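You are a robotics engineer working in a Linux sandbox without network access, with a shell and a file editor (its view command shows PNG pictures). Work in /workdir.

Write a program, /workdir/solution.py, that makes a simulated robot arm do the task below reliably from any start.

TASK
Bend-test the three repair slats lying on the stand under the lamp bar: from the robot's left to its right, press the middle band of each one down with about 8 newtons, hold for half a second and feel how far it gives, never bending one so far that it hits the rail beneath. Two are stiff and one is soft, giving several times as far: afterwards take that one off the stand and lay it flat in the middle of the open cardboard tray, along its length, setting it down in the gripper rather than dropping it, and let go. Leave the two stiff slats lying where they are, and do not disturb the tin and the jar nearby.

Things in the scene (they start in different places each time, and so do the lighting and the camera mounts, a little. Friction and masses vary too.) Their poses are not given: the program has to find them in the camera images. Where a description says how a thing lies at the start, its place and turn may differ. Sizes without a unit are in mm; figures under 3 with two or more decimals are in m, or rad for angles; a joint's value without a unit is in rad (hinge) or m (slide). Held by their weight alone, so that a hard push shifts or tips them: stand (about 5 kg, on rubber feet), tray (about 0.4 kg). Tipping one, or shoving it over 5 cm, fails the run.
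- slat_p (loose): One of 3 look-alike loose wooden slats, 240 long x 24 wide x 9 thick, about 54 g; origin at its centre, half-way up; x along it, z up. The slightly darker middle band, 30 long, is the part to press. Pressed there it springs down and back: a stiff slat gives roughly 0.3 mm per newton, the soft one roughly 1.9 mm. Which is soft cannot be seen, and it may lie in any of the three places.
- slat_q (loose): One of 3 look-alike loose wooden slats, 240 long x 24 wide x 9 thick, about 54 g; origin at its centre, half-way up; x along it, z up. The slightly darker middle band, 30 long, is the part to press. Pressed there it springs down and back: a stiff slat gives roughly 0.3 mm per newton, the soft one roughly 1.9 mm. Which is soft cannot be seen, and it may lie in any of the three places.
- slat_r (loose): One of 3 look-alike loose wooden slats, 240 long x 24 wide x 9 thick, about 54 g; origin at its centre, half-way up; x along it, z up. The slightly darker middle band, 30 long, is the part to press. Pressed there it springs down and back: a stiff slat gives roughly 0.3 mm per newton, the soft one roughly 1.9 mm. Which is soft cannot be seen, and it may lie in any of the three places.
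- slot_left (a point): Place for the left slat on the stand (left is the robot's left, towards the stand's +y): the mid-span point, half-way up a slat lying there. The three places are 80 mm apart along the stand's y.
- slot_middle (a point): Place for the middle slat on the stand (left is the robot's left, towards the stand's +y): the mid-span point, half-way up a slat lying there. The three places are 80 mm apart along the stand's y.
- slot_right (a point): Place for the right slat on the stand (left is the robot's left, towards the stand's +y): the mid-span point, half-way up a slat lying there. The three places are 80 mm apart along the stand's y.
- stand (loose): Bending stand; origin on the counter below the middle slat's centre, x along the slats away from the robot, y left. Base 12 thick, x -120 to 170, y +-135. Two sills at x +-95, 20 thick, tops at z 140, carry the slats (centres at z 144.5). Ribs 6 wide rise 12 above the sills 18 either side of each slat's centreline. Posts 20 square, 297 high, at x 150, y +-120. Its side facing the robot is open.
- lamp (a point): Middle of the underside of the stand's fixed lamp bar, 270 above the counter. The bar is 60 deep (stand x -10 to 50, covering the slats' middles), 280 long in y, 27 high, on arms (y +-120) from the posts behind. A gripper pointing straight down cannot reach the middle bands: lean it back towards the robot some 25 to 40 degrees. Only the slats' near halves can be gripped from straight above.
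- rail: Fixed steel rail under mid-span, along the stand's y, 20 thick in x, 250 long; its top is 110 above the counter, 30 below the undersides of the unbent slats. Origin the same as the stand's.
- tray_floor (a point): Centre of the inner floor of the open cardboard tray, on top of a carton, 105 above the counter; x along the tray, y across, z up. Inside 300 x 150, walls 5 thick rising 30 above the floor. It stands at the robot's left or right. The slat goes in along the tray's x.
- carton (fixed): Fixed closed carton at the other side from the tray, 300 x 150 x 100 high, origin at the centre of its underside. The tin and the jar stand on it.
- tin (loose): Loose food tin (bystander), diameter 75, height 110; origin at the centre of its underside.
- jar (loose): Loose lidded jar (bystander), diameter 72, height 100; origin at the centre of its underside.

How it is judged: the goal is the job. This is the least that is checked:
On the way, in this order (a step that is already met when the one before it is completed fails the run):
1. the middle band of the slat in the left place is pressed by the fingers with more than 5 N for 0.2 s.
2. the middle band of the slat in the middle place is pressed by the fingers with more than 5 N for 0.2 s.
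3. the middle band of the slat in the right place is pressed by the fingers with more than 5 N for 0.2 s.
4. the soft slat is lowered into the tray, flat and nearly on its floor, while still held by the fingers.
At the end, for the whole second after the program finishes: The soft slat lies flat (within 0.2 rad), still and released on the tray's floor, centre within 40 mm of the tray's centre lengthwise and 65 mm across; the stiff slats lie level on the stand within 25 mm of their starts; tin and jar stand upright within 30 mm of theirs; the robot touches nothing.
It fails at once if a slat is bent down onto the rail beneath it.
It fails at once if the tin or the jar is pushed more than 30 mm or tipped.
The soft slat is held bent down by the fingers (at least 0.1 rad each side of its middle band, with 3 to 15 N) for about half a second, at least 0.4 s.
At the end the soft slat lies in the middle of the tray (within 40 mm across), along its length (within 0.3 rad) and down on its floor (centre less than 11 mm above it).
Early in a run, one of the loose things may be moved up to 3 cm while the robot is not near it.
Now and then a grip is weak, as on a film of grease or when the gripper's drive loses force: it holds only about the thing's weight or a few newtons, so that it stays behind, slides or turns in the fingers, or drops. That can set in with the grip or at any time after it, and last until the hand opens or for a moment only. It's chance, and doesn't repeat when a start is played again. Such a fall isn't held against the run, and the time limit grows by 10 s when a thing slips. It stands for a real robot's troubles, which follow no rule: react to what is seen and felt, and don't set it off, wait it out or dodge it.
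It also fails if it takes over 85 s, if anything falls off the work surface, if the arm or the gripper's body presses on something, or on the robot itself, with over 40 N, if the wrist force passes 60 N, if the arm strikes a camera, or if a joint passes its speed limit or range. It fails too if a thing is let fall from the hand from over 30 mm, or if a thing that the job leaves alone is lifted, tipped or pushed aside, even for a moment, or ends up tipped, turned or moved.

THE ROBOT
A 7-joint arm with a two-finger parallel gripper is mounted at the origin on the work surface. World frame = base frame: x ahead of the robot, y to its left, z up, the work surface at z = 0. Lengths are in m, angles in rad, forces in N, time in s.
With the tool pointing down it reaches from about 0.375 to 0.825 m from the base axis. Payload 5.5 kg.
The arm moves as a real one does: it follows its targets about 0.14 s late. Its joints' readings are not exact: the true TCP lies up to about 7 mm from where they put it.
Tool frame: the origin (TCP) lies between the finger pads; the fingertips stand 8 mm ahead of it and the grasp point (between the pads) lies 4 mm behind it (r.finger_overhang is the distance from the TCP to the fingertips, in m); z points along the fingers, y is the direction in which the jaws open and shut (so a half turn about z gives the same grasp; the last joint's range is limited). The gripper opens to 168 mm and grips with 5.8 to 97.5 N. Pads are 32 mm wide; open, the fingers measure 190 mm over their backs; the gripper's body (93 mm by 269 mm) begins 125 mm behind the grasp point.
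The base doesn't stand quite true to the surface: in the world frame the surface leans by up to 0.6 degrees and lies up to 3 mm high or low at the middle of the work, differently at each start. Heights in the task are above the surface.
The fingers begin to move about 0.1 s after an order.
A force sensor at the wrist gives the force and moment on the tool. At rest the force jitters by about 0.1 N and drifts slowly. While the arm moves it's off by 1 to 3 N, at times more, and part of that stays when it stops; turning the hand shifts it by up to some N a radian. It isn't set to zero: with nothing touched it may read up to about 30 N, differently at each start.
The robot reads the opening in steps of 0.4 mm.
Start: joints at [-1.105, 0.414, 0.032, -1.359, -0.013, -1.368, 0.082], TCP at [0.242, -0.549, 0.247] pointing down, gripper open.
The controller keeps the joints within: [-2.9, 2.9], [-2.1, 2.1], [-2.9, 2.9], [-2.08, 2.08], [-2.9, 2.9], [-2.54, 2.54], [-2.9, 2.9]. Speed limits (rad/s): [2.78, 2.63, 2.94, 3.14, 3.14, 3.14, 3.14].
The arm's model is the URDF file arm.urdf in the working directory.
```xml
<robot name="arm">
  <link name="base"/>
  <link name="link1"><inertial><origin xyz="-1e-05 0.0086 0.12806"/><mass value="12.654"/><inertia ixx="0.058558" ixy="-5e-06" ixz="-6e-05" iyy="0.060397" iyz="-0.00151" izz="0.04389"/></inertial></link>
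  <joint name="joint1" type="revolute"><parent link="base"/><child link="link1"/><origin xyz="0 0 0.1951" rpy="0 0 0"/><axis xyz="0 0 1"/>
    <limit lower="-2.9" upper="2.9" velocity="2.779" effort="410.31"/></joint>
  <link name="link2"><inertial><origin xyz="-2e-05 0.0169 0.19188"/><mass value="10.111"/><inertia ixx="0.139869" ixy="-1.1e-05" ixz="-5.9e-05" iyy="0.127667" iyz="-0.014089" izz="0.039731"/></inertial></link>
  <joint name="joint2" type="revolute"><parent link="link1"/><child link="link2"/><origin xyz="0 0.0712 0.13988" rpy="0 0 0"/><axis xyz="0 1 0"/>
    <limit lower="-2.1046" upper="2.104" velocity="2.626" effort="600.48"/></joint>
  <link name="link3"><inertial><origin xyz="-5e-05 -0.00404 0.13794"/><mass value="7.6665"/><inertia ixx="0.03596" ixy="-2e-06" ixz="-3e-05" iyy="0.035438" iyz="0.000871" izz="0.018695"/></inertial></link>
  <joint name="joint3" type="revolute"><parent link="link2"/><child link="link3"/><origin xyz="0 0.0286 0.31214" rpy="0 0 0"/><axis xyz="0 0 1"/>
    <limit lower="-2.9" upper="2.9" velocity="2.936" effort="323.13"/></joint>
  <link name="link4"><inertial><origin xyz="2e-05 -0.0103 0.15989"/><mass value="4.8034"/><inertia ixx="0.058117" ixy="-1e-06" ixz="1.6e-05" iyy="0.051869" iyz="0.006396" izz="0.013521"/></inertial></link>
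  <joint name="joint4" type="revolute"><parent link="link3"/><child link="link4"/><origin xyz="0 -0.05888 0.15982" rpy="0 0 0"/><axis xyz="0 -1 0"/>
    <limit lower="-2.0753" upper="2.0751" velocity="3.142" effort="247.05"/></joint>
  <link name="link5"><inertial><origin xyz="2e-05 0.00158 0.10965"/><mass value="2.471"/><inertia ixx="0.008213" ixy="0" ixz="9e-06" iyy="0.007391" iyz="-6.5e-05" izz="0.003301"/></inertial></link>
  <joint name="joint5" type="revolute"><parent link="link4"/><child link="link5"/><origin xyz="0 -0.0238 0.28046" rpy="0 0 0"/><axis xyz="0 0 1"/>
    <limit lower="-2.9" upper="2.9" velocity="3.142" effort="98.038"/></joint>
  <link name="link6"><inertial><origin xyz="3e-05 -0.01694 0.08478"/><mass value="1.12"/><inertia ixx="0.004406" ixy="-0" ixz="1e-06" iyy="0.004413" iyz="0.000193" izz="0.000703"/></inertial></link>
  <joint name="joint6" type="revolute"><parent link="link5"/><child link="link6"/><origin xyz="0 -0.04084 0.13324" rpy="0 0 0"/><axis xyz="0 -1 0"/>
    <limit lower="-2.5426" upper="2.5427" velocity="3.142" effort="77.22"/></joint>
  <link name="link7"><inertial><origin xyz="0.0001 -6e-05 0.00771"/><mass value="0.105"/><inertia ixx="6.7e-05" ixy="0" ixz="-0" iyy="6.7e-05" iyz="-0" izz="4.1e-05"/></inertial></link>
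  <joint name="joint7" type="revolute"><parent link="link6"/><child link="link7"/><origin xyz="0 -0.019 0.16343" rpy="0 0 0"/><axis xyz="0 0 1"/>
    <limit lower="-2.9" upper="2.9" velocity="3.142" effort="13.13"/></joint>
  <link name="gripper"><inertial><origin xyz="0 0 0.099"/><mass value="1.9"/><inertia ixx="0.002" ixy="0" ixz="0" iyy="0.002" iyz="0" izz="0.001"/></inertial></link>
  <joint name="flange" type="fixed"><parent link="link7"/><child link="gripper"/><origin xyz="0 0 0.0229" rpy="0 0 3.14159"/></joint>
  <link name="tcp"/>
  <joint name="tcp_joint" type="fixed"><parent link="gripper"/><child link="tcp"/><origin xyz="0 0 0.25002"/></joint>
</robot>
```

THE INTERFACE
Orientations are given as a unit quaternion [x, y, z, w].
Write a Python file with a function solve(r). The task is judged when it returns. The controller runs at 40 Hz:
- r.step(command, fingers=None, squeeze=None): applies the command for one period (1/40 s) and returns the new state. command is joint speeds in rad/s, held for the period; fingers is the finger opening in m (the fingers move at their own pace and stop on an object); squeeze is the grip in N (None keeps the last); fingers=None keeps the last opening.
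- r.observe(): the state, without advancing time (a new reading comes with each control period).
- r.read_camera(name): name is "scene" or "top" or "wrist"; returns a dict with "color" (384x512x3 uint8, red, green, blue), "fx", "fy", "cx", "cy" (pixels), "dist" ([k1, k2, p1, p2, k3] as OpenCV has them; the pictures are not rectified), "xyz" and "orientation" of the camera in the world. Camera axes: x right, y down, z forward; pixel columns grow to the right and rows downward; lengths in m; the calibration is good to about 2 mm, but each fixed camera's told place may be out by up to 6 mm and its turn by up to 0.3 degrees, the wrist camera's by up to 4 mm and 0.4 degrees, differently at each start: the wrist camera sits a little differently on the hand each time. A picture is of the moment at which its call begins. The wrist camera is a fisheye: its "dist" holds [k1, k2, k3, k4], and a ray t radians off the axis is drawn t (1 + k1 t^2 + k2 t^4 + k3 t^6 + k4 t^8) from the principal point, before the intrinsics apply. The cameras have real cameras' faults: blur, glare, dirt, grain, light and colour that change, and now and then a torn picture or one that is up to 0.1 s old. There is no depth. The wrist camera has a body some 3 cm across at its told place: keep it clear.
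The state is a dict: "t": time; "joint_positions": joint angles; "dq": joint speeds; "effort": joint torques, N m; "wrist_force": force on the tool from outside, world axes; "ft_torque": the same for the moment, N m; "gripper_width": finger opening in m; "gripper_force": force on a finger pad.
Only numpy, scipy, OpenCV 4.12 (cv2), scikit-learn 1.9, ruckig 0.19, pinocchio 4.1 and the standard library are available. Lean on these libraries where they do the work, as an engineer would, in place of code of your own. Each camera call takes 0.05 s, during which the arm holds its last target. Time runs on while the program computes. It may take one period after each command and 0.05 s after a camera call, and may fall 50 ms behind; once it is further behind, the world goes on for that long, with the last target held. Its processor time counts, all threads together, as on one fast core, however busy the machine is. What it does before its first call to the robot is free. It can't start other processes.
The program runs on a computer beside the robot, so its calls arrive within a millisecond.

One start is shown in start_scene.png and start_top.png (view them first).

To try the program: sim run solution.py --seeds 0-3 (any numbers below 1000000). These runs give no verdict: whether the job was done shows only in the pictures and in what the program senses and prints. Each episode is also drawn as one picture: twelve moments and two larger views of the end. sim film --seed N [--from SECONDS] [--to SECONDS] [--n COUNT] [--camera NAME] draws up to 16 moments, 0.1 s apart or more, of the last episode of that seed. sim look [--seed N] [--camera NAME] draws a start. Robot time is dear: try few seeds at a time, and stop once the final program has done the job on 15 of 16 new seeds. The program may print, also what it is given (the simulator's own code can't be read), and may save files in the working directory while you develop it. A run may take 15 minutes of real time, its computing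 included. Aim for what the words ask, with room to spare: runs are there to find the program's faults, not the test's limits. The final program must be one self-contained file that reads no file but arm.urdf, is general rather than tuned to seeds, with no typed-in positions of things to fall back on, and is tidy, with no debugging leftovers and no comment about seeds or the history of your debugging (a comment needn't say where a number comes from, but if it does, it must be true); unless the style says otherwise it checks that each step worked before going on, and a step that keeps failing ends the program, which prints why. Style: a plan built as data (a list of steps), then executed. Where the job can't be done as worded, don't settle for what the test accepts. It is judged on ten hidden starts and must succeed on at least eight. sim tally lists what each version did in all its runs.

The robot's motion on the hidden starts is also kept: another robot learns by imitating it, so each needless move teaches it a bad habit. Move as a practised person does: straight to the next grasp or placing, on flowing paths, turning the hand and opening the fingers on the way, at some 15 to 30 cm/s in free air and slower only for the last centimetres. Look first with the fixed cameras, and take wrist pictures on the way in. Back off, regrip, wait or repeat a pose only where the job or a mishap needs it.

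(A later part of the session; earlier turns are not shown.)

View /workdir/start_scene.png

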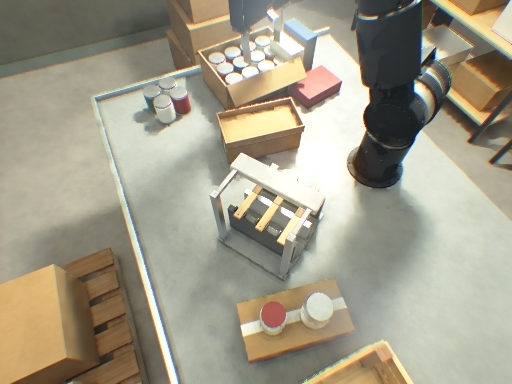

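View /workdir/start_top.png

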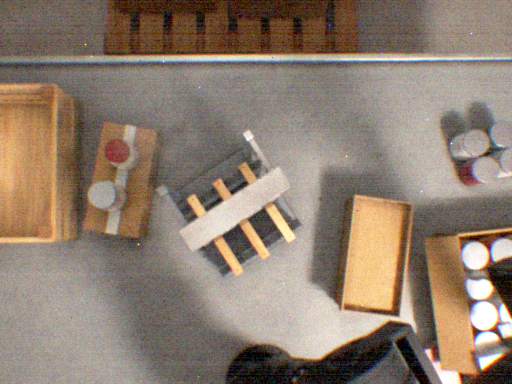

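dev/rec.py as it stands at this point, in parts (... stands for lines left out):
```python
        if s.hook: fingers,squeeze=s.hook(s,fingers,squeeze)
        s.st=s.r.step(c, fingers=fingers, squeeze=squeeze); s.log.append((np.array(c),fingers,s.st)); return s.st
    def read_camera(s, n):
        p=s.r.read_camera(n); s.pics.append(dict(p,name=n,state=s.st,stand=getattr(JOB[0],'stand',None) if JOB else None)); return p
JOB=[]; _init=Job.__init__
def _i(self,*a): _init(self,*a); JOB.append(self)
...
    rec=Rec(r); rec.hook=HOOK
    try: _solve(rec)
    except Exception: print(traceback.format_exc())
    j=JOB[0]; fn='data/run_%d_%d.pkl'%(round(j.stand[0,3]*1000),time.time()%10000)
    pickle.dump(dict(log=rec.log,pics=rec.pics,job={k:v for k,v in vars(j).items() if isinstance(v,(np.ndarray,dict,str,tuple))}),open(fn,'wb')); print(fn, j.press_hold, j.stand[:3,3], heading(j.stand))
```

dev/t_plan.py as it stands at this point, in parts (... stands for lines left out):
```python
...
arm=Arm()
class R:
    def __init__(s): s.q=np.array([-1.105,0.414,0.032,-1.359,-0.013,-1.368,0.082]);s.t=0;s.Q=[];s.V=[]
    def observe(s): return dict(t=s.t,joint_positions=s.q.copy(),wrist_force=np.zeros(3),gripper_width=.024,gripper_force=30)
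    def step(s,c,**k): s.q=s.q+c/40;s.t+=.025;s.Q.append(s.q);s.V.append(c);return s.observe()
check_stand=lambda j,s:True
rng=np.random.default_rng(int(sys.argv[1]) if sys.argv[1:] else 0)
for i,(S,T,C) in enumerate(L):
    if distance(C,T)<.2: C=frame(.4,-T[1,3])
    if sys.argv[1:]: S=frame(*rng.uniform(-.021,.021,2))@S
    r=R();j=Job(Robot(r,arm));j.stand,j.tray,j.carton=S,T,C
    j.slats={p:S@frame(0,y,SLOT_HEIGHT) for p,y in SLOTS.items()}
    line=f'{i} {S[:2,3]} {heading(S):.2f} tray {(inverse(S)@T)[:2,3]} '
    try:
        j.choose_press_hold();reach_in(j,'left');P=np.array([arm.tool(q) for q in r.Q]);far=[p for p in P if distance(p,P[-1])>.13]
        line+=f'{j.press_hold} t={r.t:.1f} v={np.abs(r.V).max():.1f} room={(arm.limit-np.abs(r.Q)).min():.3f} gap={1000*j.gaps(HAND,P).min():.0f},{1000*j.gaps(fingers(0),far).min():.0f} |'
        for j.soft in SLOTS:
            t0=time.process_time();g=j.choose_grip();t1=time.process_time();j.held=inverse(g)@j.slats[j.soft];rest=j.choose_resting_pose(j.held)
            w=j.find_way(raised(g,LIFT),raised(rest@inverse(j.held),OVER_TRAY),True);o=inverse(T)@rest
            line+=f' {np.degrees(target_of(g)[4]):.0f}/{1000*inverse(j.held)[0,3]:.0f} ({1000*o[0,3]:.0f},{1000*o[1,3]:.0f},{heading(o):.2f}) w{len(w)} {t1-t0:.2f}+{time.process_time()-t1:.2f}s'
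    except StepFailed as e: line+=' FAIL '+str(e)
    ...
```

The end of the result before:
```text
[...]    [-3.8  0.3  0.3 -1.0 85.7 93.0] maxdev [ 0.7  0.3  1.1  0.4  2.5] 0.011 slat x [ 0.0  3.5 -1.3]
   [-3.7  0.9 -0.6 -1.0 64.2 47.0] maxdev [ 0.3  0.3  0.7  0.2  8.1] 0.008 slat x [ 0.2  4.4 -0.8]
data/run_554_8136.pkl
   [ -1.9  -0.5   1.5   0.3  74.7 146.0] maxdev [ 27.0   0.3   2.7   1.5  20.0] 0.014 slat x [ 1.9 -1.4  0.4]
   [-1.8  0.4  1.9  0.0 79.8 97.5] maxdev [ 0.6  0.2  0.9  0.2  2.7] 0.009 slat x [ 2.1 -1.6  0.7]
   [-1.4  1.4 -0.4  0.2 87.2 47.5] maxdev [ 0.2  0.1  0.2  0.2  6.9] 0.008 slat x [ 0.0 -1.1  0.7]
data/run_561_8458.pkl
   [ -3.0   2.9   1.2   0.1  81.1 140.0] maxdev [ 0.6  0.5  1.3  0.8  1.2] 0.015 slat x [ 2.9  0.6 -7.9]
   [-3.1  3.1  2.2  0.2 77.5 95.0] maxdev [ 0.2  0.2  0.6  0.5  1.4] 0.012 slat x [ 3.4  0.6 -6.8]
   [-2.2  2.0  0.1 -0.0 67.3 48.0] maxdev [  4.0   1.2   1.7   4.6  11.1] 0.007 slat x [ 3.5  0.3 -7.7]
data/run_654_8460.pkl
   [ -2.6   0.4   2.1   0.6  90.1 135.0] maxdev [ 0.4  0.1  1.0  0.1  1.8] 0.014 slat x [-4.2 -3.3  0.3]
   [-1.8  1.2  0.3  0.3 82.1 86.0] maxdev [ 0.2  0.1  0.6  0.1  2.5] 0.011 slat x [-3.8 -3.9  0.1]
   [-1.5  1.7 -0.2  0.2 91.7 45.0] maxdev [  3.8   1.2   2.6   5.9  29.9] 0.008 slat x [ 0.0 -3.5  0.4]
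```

```bash
cd /workdir; for sp in 0.02 0.012; do sed -i "s/^BANDS_OUTLINE = Outline((LAMP_TOP, LIGHT, [0-9.]*)/BANDS_OUTLINE = Outline((LAMP_TOP, LIGHT, $sp)/" dev/p1_base.py; sh dev/mk.sh; echo $sp; OMP_NUM_THREADS=1 python3 dev/t_w3.py data/run_*.pkl | grep -v run_; done
```

```text
0.02
   [ -2.7   0.9   0.1   0.9  60.6 163.0] maxdev [ 0.6  0.2  1.4  0.1  5.4] 0.017 slat x [-4.5  2.4  3.2]
   [ -0.7   1.1  -1.3   0.4  73.0 104.0] maxdev [ 0.4  0.2  0.9  0.1  3.1] 0.012 slat x [ 0.1  1.9  4.6]
   [ 0.2  0.9 -1.2  0.5 60.6 55.5] maxdev [ 17.8  24.6   6.3   3.9  55.0] 0.009 slat x [-0.0  1.6  4.4]
   [ -2.8   0.0   3.9   0.3  84.3 172.0] maxdev [ 0.6  0.2  1.3  0.2  3.4] 0.017 slat x [-2.0  4.3  1.0]
   [ -1.2   0.5   2.9   0.1  83.5 118.0] maxdev [ 0.3  0.3  0.8  0.1  3.0] 0.014 slat x [-2.9  4.4  0.7]
   [-0.7  0.7  1.4  0.2 84.9 60.5] maxdev [ 0.5  1.4  1.0  0.3  7.7] 0.008 slat x [ 0.0  3.4 -0.3]
   [ -2.9   1.2   2.9   1.0  85.6 151.5] maxdev [ 0.5  0.1  1.1  0.2  1.1] 0.016 slat x [-2.5  3.5 -0.1]
   [ -1.2   1.1   1.3   0.6  82.6 102.5] maxdev [ 0.4  0.3  0.8  0.1  2.4] 0.012 slat x [-3.3  3.1 -0.6]
   [-0.7  1.9  0.0  0.3 86.4 59.5] maxdev [ 0.6  1.1  0.8  0.1  9.5] 0.008 slat x [ 0.0  2.2 -0.5]
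   [ -4.0   0.3  -0.7  -0.4  86.3 160.0] maxdev [ 0.4  0.1  0.9  0.2  2.4] 0.017 slat x [ 0.5  2.8 -2.1]
   [ -3.5   0.2  -0.4  -0.6  84.2 105.5] maxdev [ 1.0  0.3  1.4  0.7  2.4] 0.012 slat x [-0.0  2.8 -1.6]
   [-2.8  0.8 -1.1 -0.3 72.4 61.5] maxdev [ 0.4  0.6  0.7  0.2  3.5] 0.009 slat x [ 0.2  3.8 -1.9]
   [ -2.2  -0.5   2.4   0.3  76.7 161.5] maxdev [ 1.1  0.3  2.3  0.1  1.8] 0.016 slat x [ 2.1 -1.1  0.7]
   [ -2.2   0.5   2.3   0.2  81.9 113.0] maxdev [ 0.2  0.1  0.5  0.1  2.4] 0.01 slat x [ 2.6 -1.3  0.8]
   [-1.4  1.5 -0.3 -0.0 90.2 61.5] maxdev [ 0.2  0.1  0.4  0.1  2.1] 0.009 slat x [ 0.0 -1.1  0.8]
   [ -3.0   2.8   1.0  -0.0  80.7 154.0] maxdev [ 0.6  0.2  1.3  0.5  0.8] 0.017 slat x [ 2.8  0.7 -7.8]
   [ -3.3   3.0   1.9   0.3  77.7 109.0] maxdev [ 0.3  0.2  0.4  0.1  1.6] 0.014 slat x [ 3.7  0.8 -6.6]
   [-1.9  1.7 -0.4  0.2 69.5 63.0] maxdev [ 0.4  0.7  0.8  0.1  4.7] 0.008 slat x [ 3.3  0.1 -7.9]
   [ -2.5   0.3   2.5   0.3  90.9 150.5] maxdev [ 0.3  0.1  0.7  0.1  1.2] 0.016 slat x [-4.5 -3.6  0.3]
   [ -1.9   1.3   0.9   0.3  84.9 100.5] maxdev [ 0.3  0.1  0.7  0.1  1.6] 0.013 slat x [-4.1 -4.0  0.1]
   [-2.2  3.0  1.5  0.1 89.0 61.0] maxdev [ 0.7  1.2  1.7  0.1  6.3] 0.009 slat x [ 0.0 -3.3  0.7]
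0.012
   [ -2.9   0.9   0.3   0.7  58.9 185.0] maxdev [ 0.6  0.2  1.4  0.2  3.4] 0.02 slat x [-4.3  2.6  3.4]
   [ -0.7   1.1  -1.2   0.4  70.5 126.0] maxdev [ 0.2  0.2  0.7  0.1  1.1] 0.014 slat x [ 0.1  1.9  4.4]
   [ 0.1  0.5 -1.8  0.3 63.5 74.5] maxdev [  5.5  18.3   9.5   0.1  29.7] 0.011 slat x [ 0.0  1.5  4.4]
   [ -3.1  -0.1   4.5   0.2  86.2 194.0] maxdev [ 0.2  0.1  0.4  0.1  1.4] 0.02 slat x [-1.8  4.5  1.3]
   [ -1.4   0.7   2.9   0.1  85.0 140.0] maxdev [ 0.2  0.2  0.5  0.1  1.6] 0.016 slat x [-2.8  4.4  0.7]
   [-1.2  1.7  2.2  0.3 90.3 82.5] maxdev [ 0.2  1.3  0.6  0.1  6.7] 0.01 slat x [ 0.0  3.7 -0.1]
   [ -2.8   1.2   2.7   0.8  86.8 173.5] maxdev [ 0.3  0.1  0.5  0.1  1.6] 0.019 slat x [-2.7  3.5  0.1]
   [ -1.1   1.1   1.2   0.6  84.7 127.0] maxdev [ 0.3  0.3  0.6  0.1  2.1] 0.014 slat x [-3.3  3.0 -0.6]
   [-0.8  2.4  0.4  0.5 87.1 80.5] maxdev [ 0.6  1.3  0.9  0.2  7.3] 0.01 slat x [-0.0  2.1 -0.9]
   [ -3.9   0.3  -0.7  -0.3  86.1 182.0] maxdev [ 0.3  0.1  0.5  0.2  1.9] 0.02 slat x [ 0.5  2.8 -2.1]
   [ -3.5   0.2  -0.2  -0.4  83.9 126.0] maxdev [ 0.4  0.3  0.7  0.3  1.5] 0.015 slat x [ 0.0  2.8 -1.7]
   [-2.8  1.1 -1.4 -0.2 74.7 83.0] maxdev [ 0.2  0.2  0.4  0.1  2.7] 0.012 slat x [ 0.2  3.7 -2.1]
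   [ -2.8  -0.7   3.7   0.3  79.5 183.5] maxdev [ 0.6  0.2  1.2  0.1  1.1] 0.017 slat x [ 2.4 -1.0  1.1]
   [ -2.3   0.5   2.4   0.1  84.7 136.0] maxdev [ 0.2  0.1  0.3  0.0  1.4] 0.012 slat x [ 2.6 -1.2  0.8]
   [-1.7  1.4  0.2  0.0 91.1 83.5] maxdev [ 0.2  0.1  0.4  0.0  3.0] 0.01 slat x [ 0.0 -0.9  0.9]
   [ -3.1   2.9   1.3   0.1  81.1 178.0] maxdev [ 0.7  0.3  1.3  0.5  2.3] 0.017 slat x [ 2.9  0.7 -7.8]
   [ -3.3   3.0   2.1   0.3  73.1 131.0] maxdev [ 0.2  0.2  0.5  0.1  0.9] 0.015 slat x [ 3.7  0.7 -6.7]
   [-2.2  1.8  0.1  0.2 71.3 86.5] maxdev [ 0.3  0.6  0.4  0.2  2.5] 0.01 slat x [ 3.4  0.2 -7.8]
   [ -2.7   0.3   3.1   0.3  92.0 174.0] maxdev [ 0.3  0.1  0.7  0.1  1.4] 0.016 slat x [-4.4 -3.5  0.3]
   [ -1.9   1.3   1.0   0.2  87.1 123.0] maxdev [ 0.1  0.2  0.3  0.0  2.3] 0.014 slat x [-4.1 -4.0  0.1]
   [-2.0  2.2  1.2  0.1 92.4 83.0] maxdev [ 0.4  1.1  0.8  0.1  4.1] 0.01 slat x [ 0.0 -3.4  0.7]
```

```bash
cd /workdir; python3 - <<'E'
s=open('dev/p1_base.py').read()
s=s.replace("(LAMP_TOP, LIGHT, 0.012), (SLATS_IN_PLACE, WOOD, 0.008), (BESIDE_BANDS, LIGHT, 0.04))","(LAMP_TOP, LIGHT, 0.02), (SLATS_IN_PLACE, WOOD, 0.008),\n                        (BESIDE_BANDS, LIGHT, 0.04))")
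s=s.replace("SLAT_OUTLINE = Outline((SLAT, WOOD, 0.006))","""BAND_OUTLINE = Outline((Solid((-120, -15, -12, 12, 4.4, 4.5), (15, 120, -12, 12, 4.4, 4.5)), LIGHT, 0.005))
# Against the counter a slat shows by its colour, against cardboard only by its brightness.
SLAT_OUTLINE = Outline((SLAT, WOOD, 0.008), (Solid((-120, 120, -12, 12, 4.4, 4.5)), LIGHT, 0.008))""")
s=s.replace("LAMP_TOP = Solid((-9, 49, -138, 138, 295.9, 296))\n","LAMP_TOP = Solid((-9, 49, -138, 138, 295.9, 296))\nLAMP_CORE = Solid((-8, 48, -138, 138, 270, 290))    # hides the slats, but not the lamp's own top\n")
s=s.replace('''    """A step did not have the effect it should have."""
''','''    """A step did not have the effect it should have."""


class SlatLost(StepFailed):
    """The soft slat is neither in the fingers nor where it belongs."""
''')
s=s.replace("from collections import deque, namedtuple","from collections import Counter, deque, namedtuple")
s=s.replace("HAND = Solid((-28, 28, -135, 135, -250, -129), (-65, -28, -50, 50, -250, -129),\n","HAND = Solid((-29, 29, -135, 135, -250, -129), (-65, -29, -50, 50, -250, -129),\n")
s=s.replace("SLAT_WIDTH, SLAT_THICKNESS, SLAT_LENGTH = 0.024, 0.009, 0.240","SLAT_WIDTH, SLAT_THICKNESS, SLAT_LENGTH = 0.024, 0.009, 0.240")
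s=s.replace('''    def hides(self''','''    def top(self, pose, points, pad):
        """Height of the upright boxes, grown sideways by pad, over each point; else -inf."""
        within = np.abs(apply(inverse(pose), points)[:, None, :2] - self.centre[:, :2]) < self.half[:, :2] + pad
        tops = pose[2, 3] + self.centre[:, 2] + self.half[:, 2]
        return np.where(within.all(axis=2), tops, -np.inf).max(axis=1)

    def hides(self''')
s+='''
def locate(views, pattern, outline, own_solids=(), avoid=()):
    """Best fit of a thing standing on the counter, searched for in the first of the views."""
    fits = []
    for pose, score in pattern.candidates(views[0], 3):
        if all(distance(pose, other) > 0.15 for other in avoid):
            blockers = [(solid, pose) for solid in own_solids]
            pose = best_shift(views[:1], outline, pose, 0.015, blockers)
            fit = fit_outline(views, outline, pose, ON_COUNTER, blockers)
            fits.append((score * (1 + fit.support), fit))
    return max(fits, key=lambda pair: pair[0], default=(0, Fit(None, 0.0, 0)))[1]


class FallenSlatSearch:
    """Tries out ways in which a slat can lie on the known things against the pictures."""

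    CELL, SPAN = 0.003, 0.45
    PITCHES = np.linspace(-0.8, 0.8, 41, dtype=np.float32)

    def __init__(self, near, counter_height, supports, blockers, other_slats):
        self.near, self.blockers, self.other_slats = near, blockers, other_slats
        self.corner = near[:2, 3] - self.SPAN
        cells = np.arange(0, 2 * self.SPAN, self.CELL)
        x, y = np.meshgrid(*(self.corner[:, None] + cells), indexing="ij")
        points = np.c_[x.ravel(), y.ravel(), np.zeros(x.size)]
        tops = np.max([solid.top(pose, points, 0.0015) for solid, pose in supports], axis=0)
        self.heights = np.maximum(tops, counter_height).reshape(x.shape).astype(np.float32)
        self.random = np.random.default_rng(0)

    def settle(self, places):
        """For rows of (x, y, yaw), the poses in which a slat comes lowest on what is below."""
        along = np.linspace(-0.5, 0.5, 31, dtype=np.float32) * SLAT_LENGTH
        ahead = np.c_[np.cos(places[:, 2]), np.sin(places[:, 2])][:, None]
        below = -np.inf
        for across in (-0.009, 0.009):
            xy = places[:, None, :2] + along[:, None] * ahead + across * ahead[..., ::-1] * [-1, 1]
            cells = np.rint((xy - self.corner) / self.CELL).astype(int).clip(0, len(self.heights) - 1)
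            below = np.maximum(below, self.heights[cells[..., 0], cells[..., 1]])
        covered = np.abs(along) <= np.cos(self.PITCHES)[:, None] * SLAT_LENGTH / 2 + 1e-3
        rise = np.where(covered, np.tan(self.PITCHES)[:, None] * along, -np.inf)
        centre = (below[:, None] + rise).max(axis=2) + SLAT_THICKNESS / 2 / np.cos(self.PITCHES)
        poses = np.tile(np.eye(4), (len(places), 1, 1))
        angles = np.c_[places[:, 2], self.PITCHES[centre.argmin(axis=1)]]
        poses[:, :3, :3] = Rotation.from_euler("ZY", angles).as_matrix()
        poses[:, :3, 3] = np.c_[places[:, :2], centre.min(axis=1)]
        return poses

    def score(self, views, poses):
        """How much each pose looks like a brown bar that stands out on both sides."""
        local = np.array([(x, y, SLAT_THICKNESS / 2) for x in np.linspace(-0.112, 0.112, 9)
                          for y in (-0.02, -0.015, -0.006, 0.006, 0.015, 0.02)])
        points = local @ poses[:, :3, :3].transpose(0, 2, 1) + poses[:, None, :3, 3]
        middles = points.reshape(-1, 6, 3).mean(axis=1)
        total = np.zeros(len(poses))
        for view in views:
            maps = view.sample(view.project(points)).reshape(-1, 3, 2, 4)
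            inside = maps[:, 1].mean(axis=1)
            fall = inside[:, None] - maps[:, ::2].min(axis=2)
            contrast = np.maximum(fall[..., WOOD], fall[..., LIGHT]).min(axis=1)
            evidence = np.tanh(contrast.clip(0) / 0.15) * np.clip(inside[:, BROWN] / 0.2, 0, 1) - 0.35
            seen = view.sees(middles, self.blockers, pad=0.001)
            beyond = view.eye + 1.5 * (middles - view.eye)
            for pose in self.other_slats:
                evidence[SLAT.hides(pose, view.eye, beyond, 0.002)] = 0
            total += (evidence * seen).reshape(len(poses), -1).sum(axis=1)
        return total

    def find(self, views, scatter):
        """The best pose within about scatter of where the slat fell, and its score."""
        centre = [*self.near[:2, 3], heading(self.near)]
        places = self.random.normal(centre, [scatter, scatter, 8 * scatter], (5000, 3))
        for jitter in (0.012, 0.006, 0.003, 0):
            poses = self.settle(places)
            scores = self.score(views, poses)
            best = np.argsort(-scores)[:len(places) // 40]
            if jitter:
                ahead = np.c_[np.cos(places[best, 2]), np.sin(places[best, 2]), np.zeros(len(best))]
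                copies = 1200 // len(best)
                places = np.vstack([places[best], *[
                    self.random.normal(places[best], jitter * np.array([0.6, 0.6, 5]))
                    + ahead * self.random.normal(0, 2 * jitter, (len(best), 1)) for _ in range(copies)]])
        return poses[best[0]], scores[best[0]]

    def refine(self, views, pose):
        """Fit a pose to the edges, and rest it on what is below if that agrees."""
        pose = fit_outline(views, SLAT_OUTLINE, pose, (0.01, 0.005, 0.002, 0, 0.02, 0.05), self.blockers).pose
        settled = self.settle(np.array([[*pose[:2, 3], heading(pose)]]))[0]
        agrees = distance(settled, pose) < 0.006 and slope(inverse(settled) @ pose) < 0.05
        return settled if agrees else pose

'''
open('dev/p1_base.py','w').write(s)
E
cat > dev/p3_job.py <<'E'

# --------------------------------------------------------------------------- the scene

GRIP_OPENING, TIGHT_OPENING, GRIP_DEPTH, SQUEEZE = 0.046, 0.034, 0.0075, 18.0
PRESS_FORCE, HOLD_TIME = 8.0, 0.5
DEEPEST_PRESS = 0.024   # the rail is 0.030 below a slat
CARRY_HEIGHT = 0.18     # of the lowest point of fingers and slat, above the counter
OVER_TRAY = 0.06
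# Ways to hold the hand for pressing, as (lean in degrees, side tilt). The later ones pass
# closer to the lamp, but also reach a stand that is near the base.
PRESS_HOLDS = [*[(lean, 0) for lean in (30, 28, 26, 24, 22)],
               *[(lean, tilt) for lean in (24, 22, 20) for tilt in (0.2, -0.2, 0.35, -0.35)]]


class Job:
    """The robot, what it knows of the scene, and the planning that follows from that."""

    def __init__(self, robot):
        self.robot, self.arm = robot, robot.arm
        self.stand = self.tray = self.carton = None
        self.slats = {}         # place -> pose in which the slat from that place last lay
        self.touches = {}       # place -> tool pose that just touches its band, in its frame
        self.give = {}          # place -> give in m/N
        self.soft = None        # place of the soft slat
        self.held = None        # pose of the gripped slat in the tool frame
        self.resting = None     # pose meant for the slat in the tray
        self.last_felt = None   # pose of the soft slat when the fingers last had it
        self.searches = 0       # fruitless searches for it since then
        self.search = None      # the search and the pictures that found it again

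    def stiff_slats(self):
        return [pose for place, pose in self.slats.items() if place != self.soft]

    def fixtures(self):
        return [(LAMP, self.stand), (BED, self.stand), (TRAY, self.tray),
                (CARTON, self.carton), (TIN_AND_JAR, self.carton)]

    def gaps(self, solid, poses):
        obstacles = self.fixtures() + [(SLAT, pose) for pose in self.stiff_slats()]
        return np.array([solid.gap(poses, *obstacle) for obstacle in obstacles])

    def place_stand(self, stand, shifts=(0, 0, 0)):
        """Take a pose for the stand, with each slat shifted along its length."""
        self.stand = stand
        self.slats = {place: stand @ frame(shift, y, SLOT_HEIGHT)
                      for (place, y), shift in zip(SLOTS.items(), shifts)}
        self.choose_touches()

    def touch_pose(self, place):
        return self.slats[place] @ self.touches[place]

    def choose_touches(self):
        """Lean as far as the arm can reach; near the lamp, press short of a band's centre."""
        options = []
        for lean, tilt in PRESS_HOLDS:
            centred = hand_pose(np.radians(lean), [0, 0, SLAT_THICKNESS / 2], tilt)
            touches, gaps, rooms = {}, [], []
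            for place, slat in self.slats.items():
                gap = HAND.gap(raised(slat @ centred, -DEEPEST_PRESS), LAMP, self.stand)
                back = np.clip(0.016 - gap, 0.001, 0.009)
                touches[place] = frame(-back) @ centred
                gaps.append(gap + back)
                rooms += [self.arm.room(raised(slat @ touches[place], -depth))
                          for depth in (0, DEEPEST_PRESS)]
            if min(rooms) > 0.022 and min(gaps) > 0.002:
                options.append((min(gaps), touches))
                if min(gaps) > 0.007:
                    break
        if not options:
            raise StepFailed("the slats' middle bands are out of the arm's reach")
        self.touches = max(options, key=lambda option: option[0])[1]

    def lift_for(self, tool, held=None):
        """How far the hand must rise for its fingers, and a held slat, to be at carrying height."""
        points = [FINGER_EDGE] if held is None else apply(
            held, [(end * SLAT_LENGTH / 2, 0, -SLAT_THICKNESS / 2) for end in (-1, 1)])
        return max(self.stand[2, 3] + CARRY_HEIGHT - apply(tool, points)[:, 2].min(), 0)

    def choose_resting_pose(self, held, leeway=True):
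        """Pose for the slat, nearest the tray's middle, at which the hand is clear; or None."""
        choices = itertools.product((0, -0.01, 0.01), (0, -0.01, 0.01, -0.02, 0.02),
                                    (0, -0.08, 0.08, -0.16, 0.16)) if leeway else [(0, 0, 0)]
        for x, y, yaw in sorted(choices, key=lambda c: np.hypot(2 * c[0], c[1]) + abs(c[2]) / 6):
            resting = self.tray @ frame(x, y, TRAY_FLOOR + SLAT_THICKNESS / 2, yaw)
            tool = resting @ inverse(held)
            descent = [tool, raised(tool, OVER_TRAY)]
            if (HAND.gap(descent, LAMP, self.stand) > 0.018 and self.arm.room(tool) > 0.03
                    and self.gaps(HAND, descent).min() > 0.012):
                return resting
        return None

    def choose_grip(self):
        """Tool pose and finger opening for the soft slat, as near its balance point as may be."""
        slat, lean_now = self.slats[self.soft], self.robot.target[4]
        choices = itertools.product((0, -0.012, -0.03, 0.03, -0.05, 0.05, -0.07, 0.07, -0.1, 0.1),
                                    np.radians([40, 30, 28, 26, 24, 22, 18, 12, 0, -15, -28]),
                                    (False, True), (False, True))
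        for along, lean, leeway, tight in sorted(
                choices, key=lambda c: abs(c[0]) + 0.02 * abs(c[1] - lean_now) + 0.02 * c[2] + 0.06 * c[3]):
            # Leaning pads overlap the slat in a triangle, whose centre is near their lowest edge.
            to_edge = np.copysign(np.interp(abs(lean), (0, 0.3), (0.016, 0.004)), lean)
            held = inverse(hand_pose(lean, [along - to_edge, 0, SLAT_THICKNESS / 2 - GRIP_DEPTH]))
            tool, opening = slat @ inverse(held), TIGHT_OPENING if tight else GRIP_OPENING
            rise = [raised(tool, height) for height in np.linspace(0, self.lift_for(tool, held), 4)]
            if (self.gaps(HAND, rise).min() < (0.002 if tight else 0.009)
                    or self.gaps(fingers(opening), [raised(tool, 0.005), *rise[1:]]).min() < 0.002
                    or self.arm.room(tool) < 0.022):
                continue
            resting = self.choose_resting_pose(held, leeway)
            if resting is not None and self.find_way(
                    rise[-1], raised(resting @ inverse(held), OVER_TRAY), held) is not None:
                return tool, opening
        raise StepFailed("there is no grip on the slat that the hand can get to")

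    def find_way(self, start, end, held=None):
        """Poses to pass, as direct as may be, to get clear from start to end; or None."""
        parts = [(HAND, np.eye(4), 0.018), (fingers(GRIP_OPENING), np.eye(4), 0.015)]
        parts += [] if held is None else [(SLAT, held, 0.015)]
        needed = [np.minimum(margin, self.gaps(solid, [start @ offset, end @ offset]) - 0.002)
                  for solid, offset, margin in parts]
        first, last = target_of(start), target_of(end)
        (x0, y0, z0), (x1, y1, z1) = apply(inverse(self.stand), [first[:3], last[:3]])
        ways = [[]]
        for back, z in itertools.product((0, 0.03, 0.07, 0.12, 0.18), (max(z0, z1), 0.27, 0.36)):
            x = min(x0, x1, 0) - back
            ways += [[(x, y, z)] for y in (y0, (y0 + y1) / 2, y1)] + [[(x, y0, z), (x, y1, z)]]
            ways += [[(x0 - back, (y0 + y1) / 2, z)], [(x0 - back, y0, z), (x1, y1, z)]]
        lines = [np.array([first[:3], *apply(self.stand, np.reshape(way, (-1, 3))), last[:3]])
                 for way in ways]
        joints = self.arm.reach(start)[0]
        for line in sorted(lines, key=lambda line: leg_lengths(line).sum()):
            if len(line) > 2 and leg_lengths(line).min() < 0.03:
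                continue
            progress = np.r_[0, np.cumsum(leg_lengths(line) + 1e-9)]
            corners = first + np.outer(progress / progress[-1], last - first)
            corners[:, :3], corners[:, 6] = line, elbow_out(line[:, 2])
            targets = rounded_path(corners, [FAST] * len(corners), ROUNDING, 0.02)[0]
            poses = poses_of(targets)
            if self.arm.can_follow(targets, joints) and all(
                    (self.gaps(solid, poses @ offset) >= need).all()
                    for (solid, offset, _), need in zip(parts, needed)):
                return list(poses_of(corners)[1:-1])
        return None

    def legs_to(self, end, held=None):
        """Legs that rise straight up to carrying height and then go clear of things to end."""
        here = self.robot.goal_pose
        lift = self.lift_for(here, held)
        way = self.find_way(raised(here, lift), end, held)
        if way is None:
            raise StepFailed("there is no clear way for the hand")
        rise = [(raised(here, height), 0.2) for height in (lift - 0.024, lift) if height > 0.005]
        return rise + [(pose, FAST) for pose in (*way, end)]


# --------------------------------------------------------------------------- steps: looking

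def survey(job):
    """Find the stand, the tray and the carton with the fixed cameras."""
    views = [job.robot.look("top"), job.robot.look("scene")]
    stand = locate(views, STAND_PATTERN, STAND_OUTLINE, [LAMP_CORE])
    if stand.support < 0.55:
        raise StepFailed("the stand is not to be seen")
    tray = locate(views, TRAY_PATTERN, TRAY_OUTLINE, avoid=[stand.pose])
    if tray.support < 0.35:
        raise StepFailed("the tray is not to be seen")
    carton = locate(views[:1], CARTON_PATTERN, CARTON_OUTLINE, avoid=[stand.pose, tray.pose])
    if carton.pose is None:
        raise StepFailed("the carton is not to be seen")
    print("survey", np.array([stand.support, tray.support, carton.support]), stand.pose[:2, 3], tray.pose[:2, 3], carton.pose[:2, 3])  #DEV
    job.tray, job.carton = tray.pose, carton.pose
    job.place_stand(stand.pose)
    job.robot.calibrate_wrist_camera()


def sight_stand(job, sightings):
    """Add a wrist picture's view of the stand and the bands; True once two sightings agree."""
    view, stand = job.robot.look("wrist"), job.stand
    if len(sightings) < 2:
        stand = best_shift([view], BANDS_OUTLINE, stand, 0.04, [(LAMP_CORE, stand)])
    fit = fit_outline([view], BANDS_OUTLINE, stand, (0.006, 0.006, 0.003, 0, 0, 0.03), [(LAMP_CORE, stand)])
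    if fit.support > 0.5 and fit.seen > 40:
        shifts = []
        for y in SLOTS.values():
            slot = fit.pose @ frame(0, y, SLOT_HEIGHT)
            band = fit_outline([view], BAND_OUTLINE, slot, (0.006, 0.001, 0, 0, 0, 0), [(LAMP, fit.pose)],
                               reaches=(7, 4, 2, 2))
            shifts.append((inverse(slot) @ band.pose)[0, 3] if band.seen > 12 else np.nan)
        sightings.append([*fit.pose[:3, 3], heading(fit.pose), *shifts])
        print("   shifts", np.array(shifts) * 1000)  #DEV
    print("stand", job.robot.state["t"], round(fit.support, 2), fit.seen, (inverse(job.stand) @ fit.pose)[:3, 3] * 1000, round(heading(fit.pose) - heading(job.stand), 3))  #DEV
    if not sightings:
        return False
    middle = np.ma.median(np.ma.masked_invalid(sightings), axis=0).filled(0)
    job.place_stand(frame(*middle[:4]), middle[4:])
    return (np.linalg.norm(np.array(sightings)[:, :2] - middle[:2], axis=1) < 0.004).sum() >= 2


def fixed_views(job):
    """Top and scene pictures, shifted so that they show the stand where the hand found it."""
    views = [job.robot.look("top"), job.robot.look("scene")]
    for view in views:
        fit = fit_outline([view], STAND_OUTLINE, job.stand, (0.01, 0.01, 0, 0, 0, 0), [(LAMP_CORE, job.stand)])
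        if fit.support > 0.55 and fit.seen > 30:
            view.eye += job.stand[:3, 3] - fit.pose[:3, 3]
    return views


def sight_tray(job, views=None):
    """Look for the tray again, as it may have been moved."""
    views, blockers = views or fixed_views(job), [(LAMP, job.stand), (BED, job.stand)]
    job.tray = raised(job.tray, job.stand[2, 3] - job.tray[2, 3])
    tray = best_shift(views, TRAY_OUTLINE, job.tray, 0.04, blockers)
    fit = fit_outline(views, TRAY_OUTLINE, tray, (0.01, 0.01, 0, 0, 0, 0.06), blockers)
    print("tray", job.robot.state["t"], round(fit.support, 2), fit.seen, (inverse(job.tray) @ fit.pose)[:3, 3] * 1000, round(heading(fit.pose) - heading(job.tray), 3))  #DEV
    if fit.support > 0.5 and fit.seen > 25:
        job.tray = fit.pose


# --------------------------------------------------------------------------- steps: testing

STIFF_GIVE, SOFTEST_GIVE = 0.0004, 0.003
WRIST_DRIFT = 3.0
WRIST_TO_TOOL = 0.436


def before_band(job, place, back, aside, up, upright=1.0):
    """A pose short of a band. The hand leans less there, so that the wrist keeps off the base."""
    shift = frame(*job.stand[:3, :3] @ [-back, aside, up])
    return shift @ job.touch_pose(place) @ frame(pitch=-upright * back / WRIST_TO_TOOL)


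def down_to_band(touch):
    return [(raised(touch, 0.025), 0.15), (raised(touch, 0.007), 0.09), (touch, CREEP)]


def close_in(robot, touch, remaining):
    robot.run(until=lambda: distance(robot.goal_pose, touch) < remaining
              or robot.state["gripper_force"] > 0.1 and robot.target[2] < robot.sent[-LAG_STEPS][2])


def reach_in(job, place):
    """Sweep in front of the lamp and down to the first band, correcting by wrist pictures."""
    robot, touch, sightings = job.robot, job.touch_pose(place), []
    robot.opening, robot.squeeze = 0.0, SQUEEZE
    for upright in (1, 1.4, 1.8, 2.4):
        robot.plan([(before_band(job, place, 0.13, -0.2, 0.15, upright), 0.32),
                    (before_band(job, place, 0.09, -0.02, 0.11, upright), 0.24),
                    *down_to_band(touch)], rounding=0.15)
        if job.arm.can_follow(robot.path[::3], robot.joints):
            break
    else:
        raise StepFailed("the arm has no way to the stand")
    for remaining, fewest in ((0.16, 0), (0.10, 1), (0.05, 2)):
        close_in(robot, touch, remaining)
        sure = sight_stand(job, sightings)
        if len(sightings) < fewest:
            break
        robot.redirect(touch, job.touch_pose(place))
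        touch = job.touch_pose(place)
    if sure:
        close_in(robot, touch, 0.006)
    else:
        aim_again(job, place)


def aim_again(job, place):
    """Draw back in front of the lamp, look from rest, and come down to a band afresh."""
    robot, sightings = job.robot, []
    robot.brake()
    rise = max(job.touch_pose(place)[2, 3] + 0.015 - robot.target[2], 0.001)
    robot.plan([(raised(robot.goal_pose, rise), NEAR), (before_band(job, place, 0.07, -0.02, 0.08, 1.4), 0.2)])
    robot.run()
    robot.wait(0.25)
    if not any(sight_stand(job, sightings) for _ in range(5)):
        raise StepFailed("the wrist camera does not show the slats")
    robot.plan(down_to_band(job.touch_pose(place)))
    close_in(robot, job.touch_pose(place), 0.006)


def hop(robot, touch):
    """Legs that let the pressed slat up and arc across to above a pose that touches another."""
    clear, apex = (raised(robot.goal_pose, touch[2, 3] + rise - robot.target[2]) for rise in (0.003, 0.024))
    return [(clear, NEAR), (apex, 0.2), (raised(touch, 0.024), 0.2)]


def move_over(job, place):
    """Hop to just above the next band."""
    robot, touch = job.robot, job.touch_pose(place)
    robot.plan([*hop(robot, touch), (raised(touch, 0.004), NEAR), (touch, CREEP)])
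    close_in(robot, touch, 0.003)


def press(job, place, meanwhile=None):
    """Press a band with PRESS_FORCE, hold, and note how far it gives."""
    robot, expected = job.robot, job.touch_pose(place)[2, 3]
    zero, top = robot.force(6)[2], expected
    started, held_from, loaded = robot.state["t"], np.inf, []
    while robot.state["t"] - held_from < HOLD_TIME:
        # The two pads share the load, and read it without the wrist sensor's drift.
        force = max(2 * robot.state["gripper_force"], robot.force()[2] - zero - WRIST_DRIFT)
        height, speed = robot.tool[2, 3], CREEP
        loaded = loaded + [(force, height)] if force > 0.3 else []
        if loaded:
            first_force, first_height = loaded[0]
            give = (first_height - height + 0.3 * STIFF_GIVE) / (max(force - first_force, 0) + 0.3)
            give = np.clip(give, STIFF_GIVE, SOFTEST_GIVE)
            top = first_height + first_force * give
            # The arm lags, so steer by the force that the motion already ordered will bring.
            coming = force + (robot.sent[-LAG_STEPS][2] - robot.target[2]) / give
            speed = np.clip(12 * (PRESS_FORCE - coming) * give, -0.04, 0.04)
        lowest = max(top, expected - 0.003) - DEEPEST_PRESS
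        speed = min(speed, 12 * (robot.target[2] - lowest))
        robot.send(robot.target - [0, 0, speed * PERIOD, 0, 0, 0, 0])
        if held_from == np.inf:
            if force > PRESS_FORCE - (2 if height < lowest + 0.002 else 0.6):
                held_from = robot.state["t"]
            elif robot.state["t"] - started > 3.5:
                raise StepFailed(f"the {place} slat does not push back as it should")
        elif meanwhile and robot.state["t"] - held_from > 0.2:
            meanwhile(job)
            meanwhile = None
    if len(loaded) < 5 or 2 * robot.state["gripper_force"] < PRESS_FORCE - 2.5 or abs(top - expected) > 0.012:
        raise StepFailed(f"the fingers did not rest on the {place} slat")
    job.stand = raised(job.stand, top - expected)
    for other in SLOTS.keys() - job.give.keys():
        job.slats[other] = raised(job.slats[other], top - expected)
    job.give[place] = (top - height) / force
    print("press", place, robot.state["t"], np.array([job.give[place] * 1000, (top - expected) * 1000, max(loaded)[0], force, robot.force()[2] - zero, 1000 * (top - height)]))  #DEV


def pick_out_soft(job):
    *stiff, job.soft = sorted(job.give, key=job.give.get)
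    print("give in mm/N:", ", ".join(f"{place} {1000 * give:.2f}" for place, give in job.give.items()))
    if job.give[job.soft] < 2 * job.give[stiff[-1]]:
        raise StepFailed("no slat is clearly softer than the others")
    job.last_felt = job.slats[job.soft]


# --------------------------------------------------------------------------- steps: delivering

def reach_for_soft(job):
    """Rise off the last band, open the fingers and bring them down astride the soft slat."""
    robot, (grip, opening) = job.robot, job.choose_grip()
    touch = raised(grip, GRIP_DEPTH)
    above, legs = raised(touch, 0.004), hop(robot, touch)
    same_slat = np.linalg.norm(robot.target[:2] - grip[:2, 3]) < 0.03
    robot.plan([legs[0], (above, NEAR)] if same_slat else [*legs, (above, NEAR), (grip, 0.06)])
    robot.run(until=lambda: robot.target[2] > touch[2, 3] + 0.001)
    robot.opening = opening
    robot.run()
    if same_slat:
        robot.wait(0.5, until=lambda: robot.width > SLAT_WIDTH)
        robot.plan([(grip, 0.06)])
        robot.run()


def grip_slat(job):
    """Close the fingers; if they meet the slat but feebly, open them and close them again."""
    robot, opening = job.robot, job.robot.opening
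    job.last_felt = job.slats[job.soft]
    for _ in range(2):
        robot.opening = 0.0
        robot.wait(0.8, until=lambda: robot.width < SLAT_WIDTH + 0.001)
        firm = robot.wait(0.2, until=lambda: robot.state["gripper_force"] > 0.7 * SQUEEZE)
        print("grip", robot.state["t"], robot.width, robot.state["gripper_force"])  #DEV
        if abs(robot.width - SLAT_WIDTH) > 0.004:
            break
        if firm:
            job.held = inverse(robot.tool) @ job.slats[job.soft]
            return
        robot.opening = opening
        robot.wait(0.5, until=lambda: robot.width > opening - 0.004)
    raise SlatLost("the fingers did not get a hold on the slat")


def run_holding(job, until):
    """Follow the queued move like Robot.run, as long as the slat stays in the fingers."""
    def slipped_out():
        return job.robot.width < SLAT_WIDTH - 0.006

    stopped = job.robot.run(until=lambda: slipped_out() or until())
    if slipped_out():
        job.last_felt = job.robot.tool @ job.held
        raise SlatLost("the slat slipped out of the fingers")
    return stopped


def plan_landing(job, travel):
    """Queue the move down onto the tray's floor; return the tool pose at which it should touch."""
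    job.resting = job.choose_resting_pose(job.held)
    if job.resting is None:
        raise StepFailed("there is no room for the hand at the tray")
    down = job.resting @ inverse(job.held)
    legs = job.legs_to(raised(down, OVER_TRAY), job.held) if travel else []
    job.robot.plan([*legs, (raised(down, 0.04), 0.16), (raised(down, 0.005), NEAR),
                    (raised(down, -0.01), 0.007)])
    return down


def carry(job):
    """Lift the slat out, bring it over the tray, and check the tray's place on the way down."""
    robot, tray = job.robot, job.tray
    down = plan_landing(job, travel=True)
    run_holding(job, lambda: distance(robot.goal_pose, raised(down, 0.047)) < 0.004)
    sight_tray(job, [robot.look("wrist")])
    if distance(tray, job.tray) > 0.01:
        robot.brake()
        plan_landing(job, travel=False)


def set_down(job):
    """Lower the slat until the tray's floor is felt to carry it."""
    robot, floor = job.robot, (job.resting @ inverse(job.held))[2, 3]
    zero = robot.force(8)[2]
    blocked = run_holding(job, lambda: robot.target[2] < floor + 0.0045 or robot.force()[2] - zero > 7)
    if blocked and robot.force()[2] - zero <= 7:
        zero = robot.force(6)[2]
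        blocked = run_holding(job, lambda: robot.force(1)[2] - zero > 3.5)
    robot.path = robot.path[:0]
    robot.send(np.r_[robot.target[:2], robot.tool[2, 3], robot.target[3:]])
    print("down", robot.state["t"], 1000 * (robot.tool[2, 3] - floor))  #DEV
    if not blocked or robot.tool[2, 3] > floor + 0.012:
        raise StepFailed("the slat did not come down on the tray's floor")


def let_go(job):
    robot = job.robot
    job.last_felt = job.slats[job.soft] = robot.tool @ job.held
    robot.opening = GRIP_OPENING
    if not robot.wait(0.8, until=lambda: robot.width > SLAT_WIDTH + 0.004):
        raise StepFailed("the fingers did not open")
    robot.plan([(raised(robot.goal_pose, OVER_TRAY), 0.18)])
    robot.run()
    robot.wait(LAG_STEPS * PERIOD)


def check_delivery(job):
    """See that the slat lies flat along the middle of the tray."""
    view = job.robot.look("wrist")
    fit = fit_outline([view], SLAT_OUTLINE, job.last_felt, (0.008, 0.004, 0, 0, 0, 0.03))
    slat = fit.pose if fit.support > 0.3 else search_for_slat(job, [view, *fixed_views(job)])
    offset = inverse(job.tray) @ slat
    print("check", round(fit.support, 2), fit.seen, offset[:3, 3] * 1000, round(heading(offset), 3))  #DEV
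    if (np.abs(offset[:2, 3]).max() > 0.032 or abs(np.sin(heading(offset))) > 0.24
            or offset[2, 3] > TRAY_FLOOR + 0.011 or slope(offset) > 0.1):
        job.last_felt = slat
        raise SlatLost("the slat does not lie in the middle of the tray")


# --------------------------------------------------------------------------- steps: after a slip

def search_for_slat(job, views):
    """The pose of the soft slat near where it was last felt."""
    stiff = job.stiff_slats()
    supports = [(BED, job.stand), (TRAY, job.tray), (CARTON, job.carton), *[(SLAT, pose) for pose in stiff]]
    search = FallenSlatSearch(job.last_felt, job.stand[2, 3], supports, job.fixtures(), stiff)
    pose, score = search.find(views, 0.06 + 0.03 * job.searches)
    print("search", job.robot.state["t"], score, (inverse(job.stand) @ pose)[:3, 3], (inverse(job.tray) @ pose)[:3, 3], heading(pose), slope(pose))  #DEV
    if score < 2.5:
        job.searches += 1
        raise StepFailed("the slat is not to be seen")
    job.search, job.searches = (search, views), 0
    if pose[:2, 0] @ pose[:2, 3] < 0:
        pose = pose @ frame(yaw=np.pi)
    return search.refine(views, pose)


def find_slat(job):
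    """See whether the slat stayed behind; if not, look for it from above where it fell."""
    robot, slat = job.robot, job.slats[job.soft]
    robot.opening, job.search = GRIP_OPENING, None
    robot.brake()
    robot.wait(0.35)
    views = [robot.look("wrist"), *fixed_views(job)]
    if distance(job.last_felt, slat) < 0.025:
        fit = fit_outline(views, SLAT_OUTLINE, slat, (0.003, 0.002, 0, 0, 0, 0.01), job.fixtures())
        print("stayed?", round(fit.support, 2), fit.seen, (inverse(slat) @ fit.pose)[:3, 3] * 1000)  #DEV
        if fit.support > 0.5 and abs((inverse(slat) @ fit.pose)[1, 3]) < 0.005:
            job.slats[job.soft] = fit.pose
            return
    fell = frame(*job.last_felt[:2, 3], yaw=heading(job.last_felt))
    aside = (0, 0.1, -0.1)[job.searches % 3]
    lookouts = (fell @ hand_pose(0, [-back, aside, 0.335]) for back in (0.11, 0.06, 0))
    lookout = next((pose for pose in lookouts if np.hypot(*pose[:2, 3]) > 0.37), fell @ hand_pose(0, [0.06, 0, 0.335]))
    robot.plan(job.legs_to(lookout))
    robot.run()
    robot.wait(0.25)
    sight_tray(job)
    job.slats[job.soft] = search_for_slat(job, [*views, robot.look("wrist"), robot.look("scene")])


def reach_for_fallen(job):
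    """Bring the open fingers down astride the slat, feeling for what lies under it."""
    robot, (grip, opening) = job.robot, job.choose_grip()
    robot.opening, legs = opening, []
    if job.search:
        robot.plan(job.legs_to(raised(grip, max(job.lift_for(grip), 0.05))))
        robot.run()
        robot.wait(0.2)
        search, views = job.search
        job.slats[job.soft] = search.refine([*views, robot.look("wrist")], job.slats[job.soft])
        grip, robot.opening = job.choose_grip()
    slat = job.slats[job.soft]
    if np.linalg.norm(((target_of(grip) - robot.target) * METRIC)[[0, 1, 3, 4, 5]]) > 0.025:
        legs = job.legs_to(raised(grip, max(job.lift_for(grip), 0.04)))
    elif robot.target[2] > grip[2, 3] + 0.05:
        legs = [(raised(grip, robot.target[2] - grip[2, 3] - 0.01), NEAR)]
    height = slat[2, 3] - SLAT_THICKNESS / 2 - job.stand[2, 3]
    on_floor = slope(slat) < 0.03 and min(abs(height), abs(height - TRAY_FLOOR)) < 0.005
    deepest = raised(grip, -0.008 if on_floor else -0.001)
    robot.plan([*legs, (raised(grip, 0.02), 0.2), (raised(grip, 0.005), 0.06), (deepest, 0.01)])
    robot.run(until=lambda: distance(robot.goal_pose, grip) < 0.015)
    zero = robot.force(6)[2]
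    touched = robot.run(until=lambda: robot.state["gripper_force"] > 0.5 or robot.force()[2] - zero > 6)
    if touched:
        short = robot.tool[2, 3] - grip[2, 3]
        print("touched", short * 1000, on_floor, robot.state["gripper_force"])  #DEV
        if short > 0.005:
            robot.back_up()
            job.last_felt = raised(slat, 0.03)
            raise SlatLost("the fingers met something before they were beside the slat")
        robot.plan([(raised(robot.tool, 0.001), NEAR)])
        robot.run()
        if on_floor:
            job.slats[job.soft] = raised(slat, short + SLAT_THICKNESS - GRIP_DEPTH)


# --------------------------------------------------------------------------- the plan

# When a step fails, its `before_retry` steps are done and it is tried again, `tries` times in
# all. When the slat is lost, the rest of the plan is replaced by RECOVERY.
Step = namedtuple("Step", "name action args tries before_retry", defaults=((), 1, ()))


def press_step(place, meanwhile=None):
    return Step(f"press the {place} slat", press, (place, meanwhile), tries=3,
                before_retry=[Step(f"aim at the {place} slat again", aim_again, (place,))])


CARRY = Step("carry the slat to the tray", carry, tries=5,
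             before_retry=[Step("look at the tray again", sight_tray)])
DELIVERY = [
    Step("grip the slat", grip_slat, tries=4),
    CARRY,
    Step("set the slat down", set_down, tries=3, before_retry=[CARRY]),
    Step("let go", let_go, tries=2),
    Step("check the slat in the tray", check_delivery, tries=3),
]
FIND = Step("find the slat", find_slat, tries=4)
RECOVERY = [FIND, Step("reach for the slat again", reach_for_fallen, tries=3, before_retry=[FIND]), *DELIVERY]
PLAN = [
    Step("survey the scene", survey, tries=4),
    Step("reach in to the left slat", reach_in, ("left",)),
    press_step("left"),
    Step("move to the middle slat", move_over, ("middle",)),
    press_step("middle"),
    Step("move to the right slat", move_over, ("right",)),
    press_step("right", meanwhile=sight_tray),
    Step("pick out the soft slat", pick_out_soft),
    Step("reach for the soft slat", reach_for_soft),
    *DELIVERY,
]


def solve(r):
    job = Job(Robot(r, Arm()))
    steps, failures = list(PLAN), Counter()
    while steps:
        step = steps.pop(0)
        try:
            step.action(job, *step.args)
        except StepFailed as trouble:
            job.robot.brake()
            failures[step.name] += 1
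            print(f"{job.robot.state['t']:.1f} s, {step.name}: {trouble}")
            if failures[step.name] >= step.tries:
                print(f"Giving up: could not {step.name}.")
                return
            steps = list(RECOVERY) if isinstance(trouble, SlatLost) else [*step.before_retry, step, *steps]
    print(f"Done: the {job.soft} slat was the soft one and lies in the tray.")
E
python3 - <<'E'
s=open('/workdir/dev/p2_robot.py').read()
s=s.replace('''def elbow_out(pose):
    """Joint 3 for a tool pose.''','''def elbow_out(height):
    """Joint 3 for a height of the tool.''').replace("np.interp(pose[2, 3], (0.0","np.interp(height, (0.0").replace("tilt, elbow_out(pose)])","tilt, elbow_out(pose[2, 3])])")
s=s.replace('''    def room(self, pose):
        """Room to the joint limits at a pose, with the elbow out."""''','''    def reach(self, pose):
        """Like solve, from the usual posture with the elbow out."""''')
s=s.replace('''        return self.solve(pose, elbow_out(pose), guess)[1]
''','''        return self.solve(pose, elbow_out(pose[2, 3]), guess)

    def room(self, pose):
        return self.reach(pose)[1]
''')
s=s.replace("def rounded_path(","def leg_lengths(points):\n    return np.linalg.norm(np.diff(points, axis=0), axis=1)\n\n\ndef rounded_path(")
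s=s.replace("np.linalg.norm(np.diff(points, axis=0), axis=1) > 1e-6","leg_lengths(points) > 1e-6")
s=s.replace("strides = np.linalg.norm(np.diff(targets * METRIC, axis=0), axis=1)","strides = leg_lengths(targets * METRIC)")
s=s.replace("ACCELERATION = 0.8\n","ACCELERATION = 0.8\nROUNDING = 0.06\n").replace("rounding=0.06","rounding=ROUNDING")
open('/workdir/dev/p2_robot.py','w').write(s)
s=open('/workdir/dev/rec.py').read()
s=s.replace("print(fn, j.press_hold, ","print(fn, np.degrees(target_of(j.touch_pose('left'))[4:6]), ")
s=s.replace("stand=getattr(JOB[0],'stand',None) if JOB else None)","stand=JOB[0].stand,tray=JOB[0].tray,slats=dict(JOB[0].slats),last=JOB[0].last_felt,err=JOB[0].robot.wrist_camera_error)")
s=s.replace("time.time()%10000","time.time()%100000")
open('/workdir/dev/rec.py','w').write(s)
s=open('/workdir/dev/t_plan.py').read()
s=s.replace("check_stand=lambda j,s:True","def sight_stand(j,s): s.append(1);return True").replace("gripper_force=30","gripper_force=0")
s=s.replace("        j.choose_press_hold();","        j.place_stand(S,rng.uniform(-.006,.006,3));").replace("{j.press_hold}","{np.degrees(target_of(j.touch_pose(\"left\"))[4:6])}")
s=s.replace("g=j.choose_grip();","g,op=j.choose_grip();").replace("raised(g,LIFT),raised(rest@inverse(j.held),OVER_TRAY),True","raised(g,.04),raised(rest@inverse(j.held),OVER_TRAY),j.held")
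s=s.replace("        for j.soft in SLOTS:","        j.robot.sent.append(target_of(j.touch_pose('right')))\n        for j.soft in SLOTS:").replace("w{len(w)}","w{len(w or [])} {op*1000:.0f}")
s=s.replace("if distance(C,T)<.2:","if distance(C,T)<.2 or distance(C,S)<.2:")
open('/workdir/dev/t_plan.py','w').write(s)
E
sh dev/mk.sh; for k in 1 2 3; do OMP_NUM_THREADS=1 python3 dev/t_plan.py $k | grep -v '30/6 (-\?0,-\?0,-\?0.00) w. 46.*30/6 (-\?0,-\?0,-\?0.00) w. 46.*30/6' | cut -c1-240; done
```

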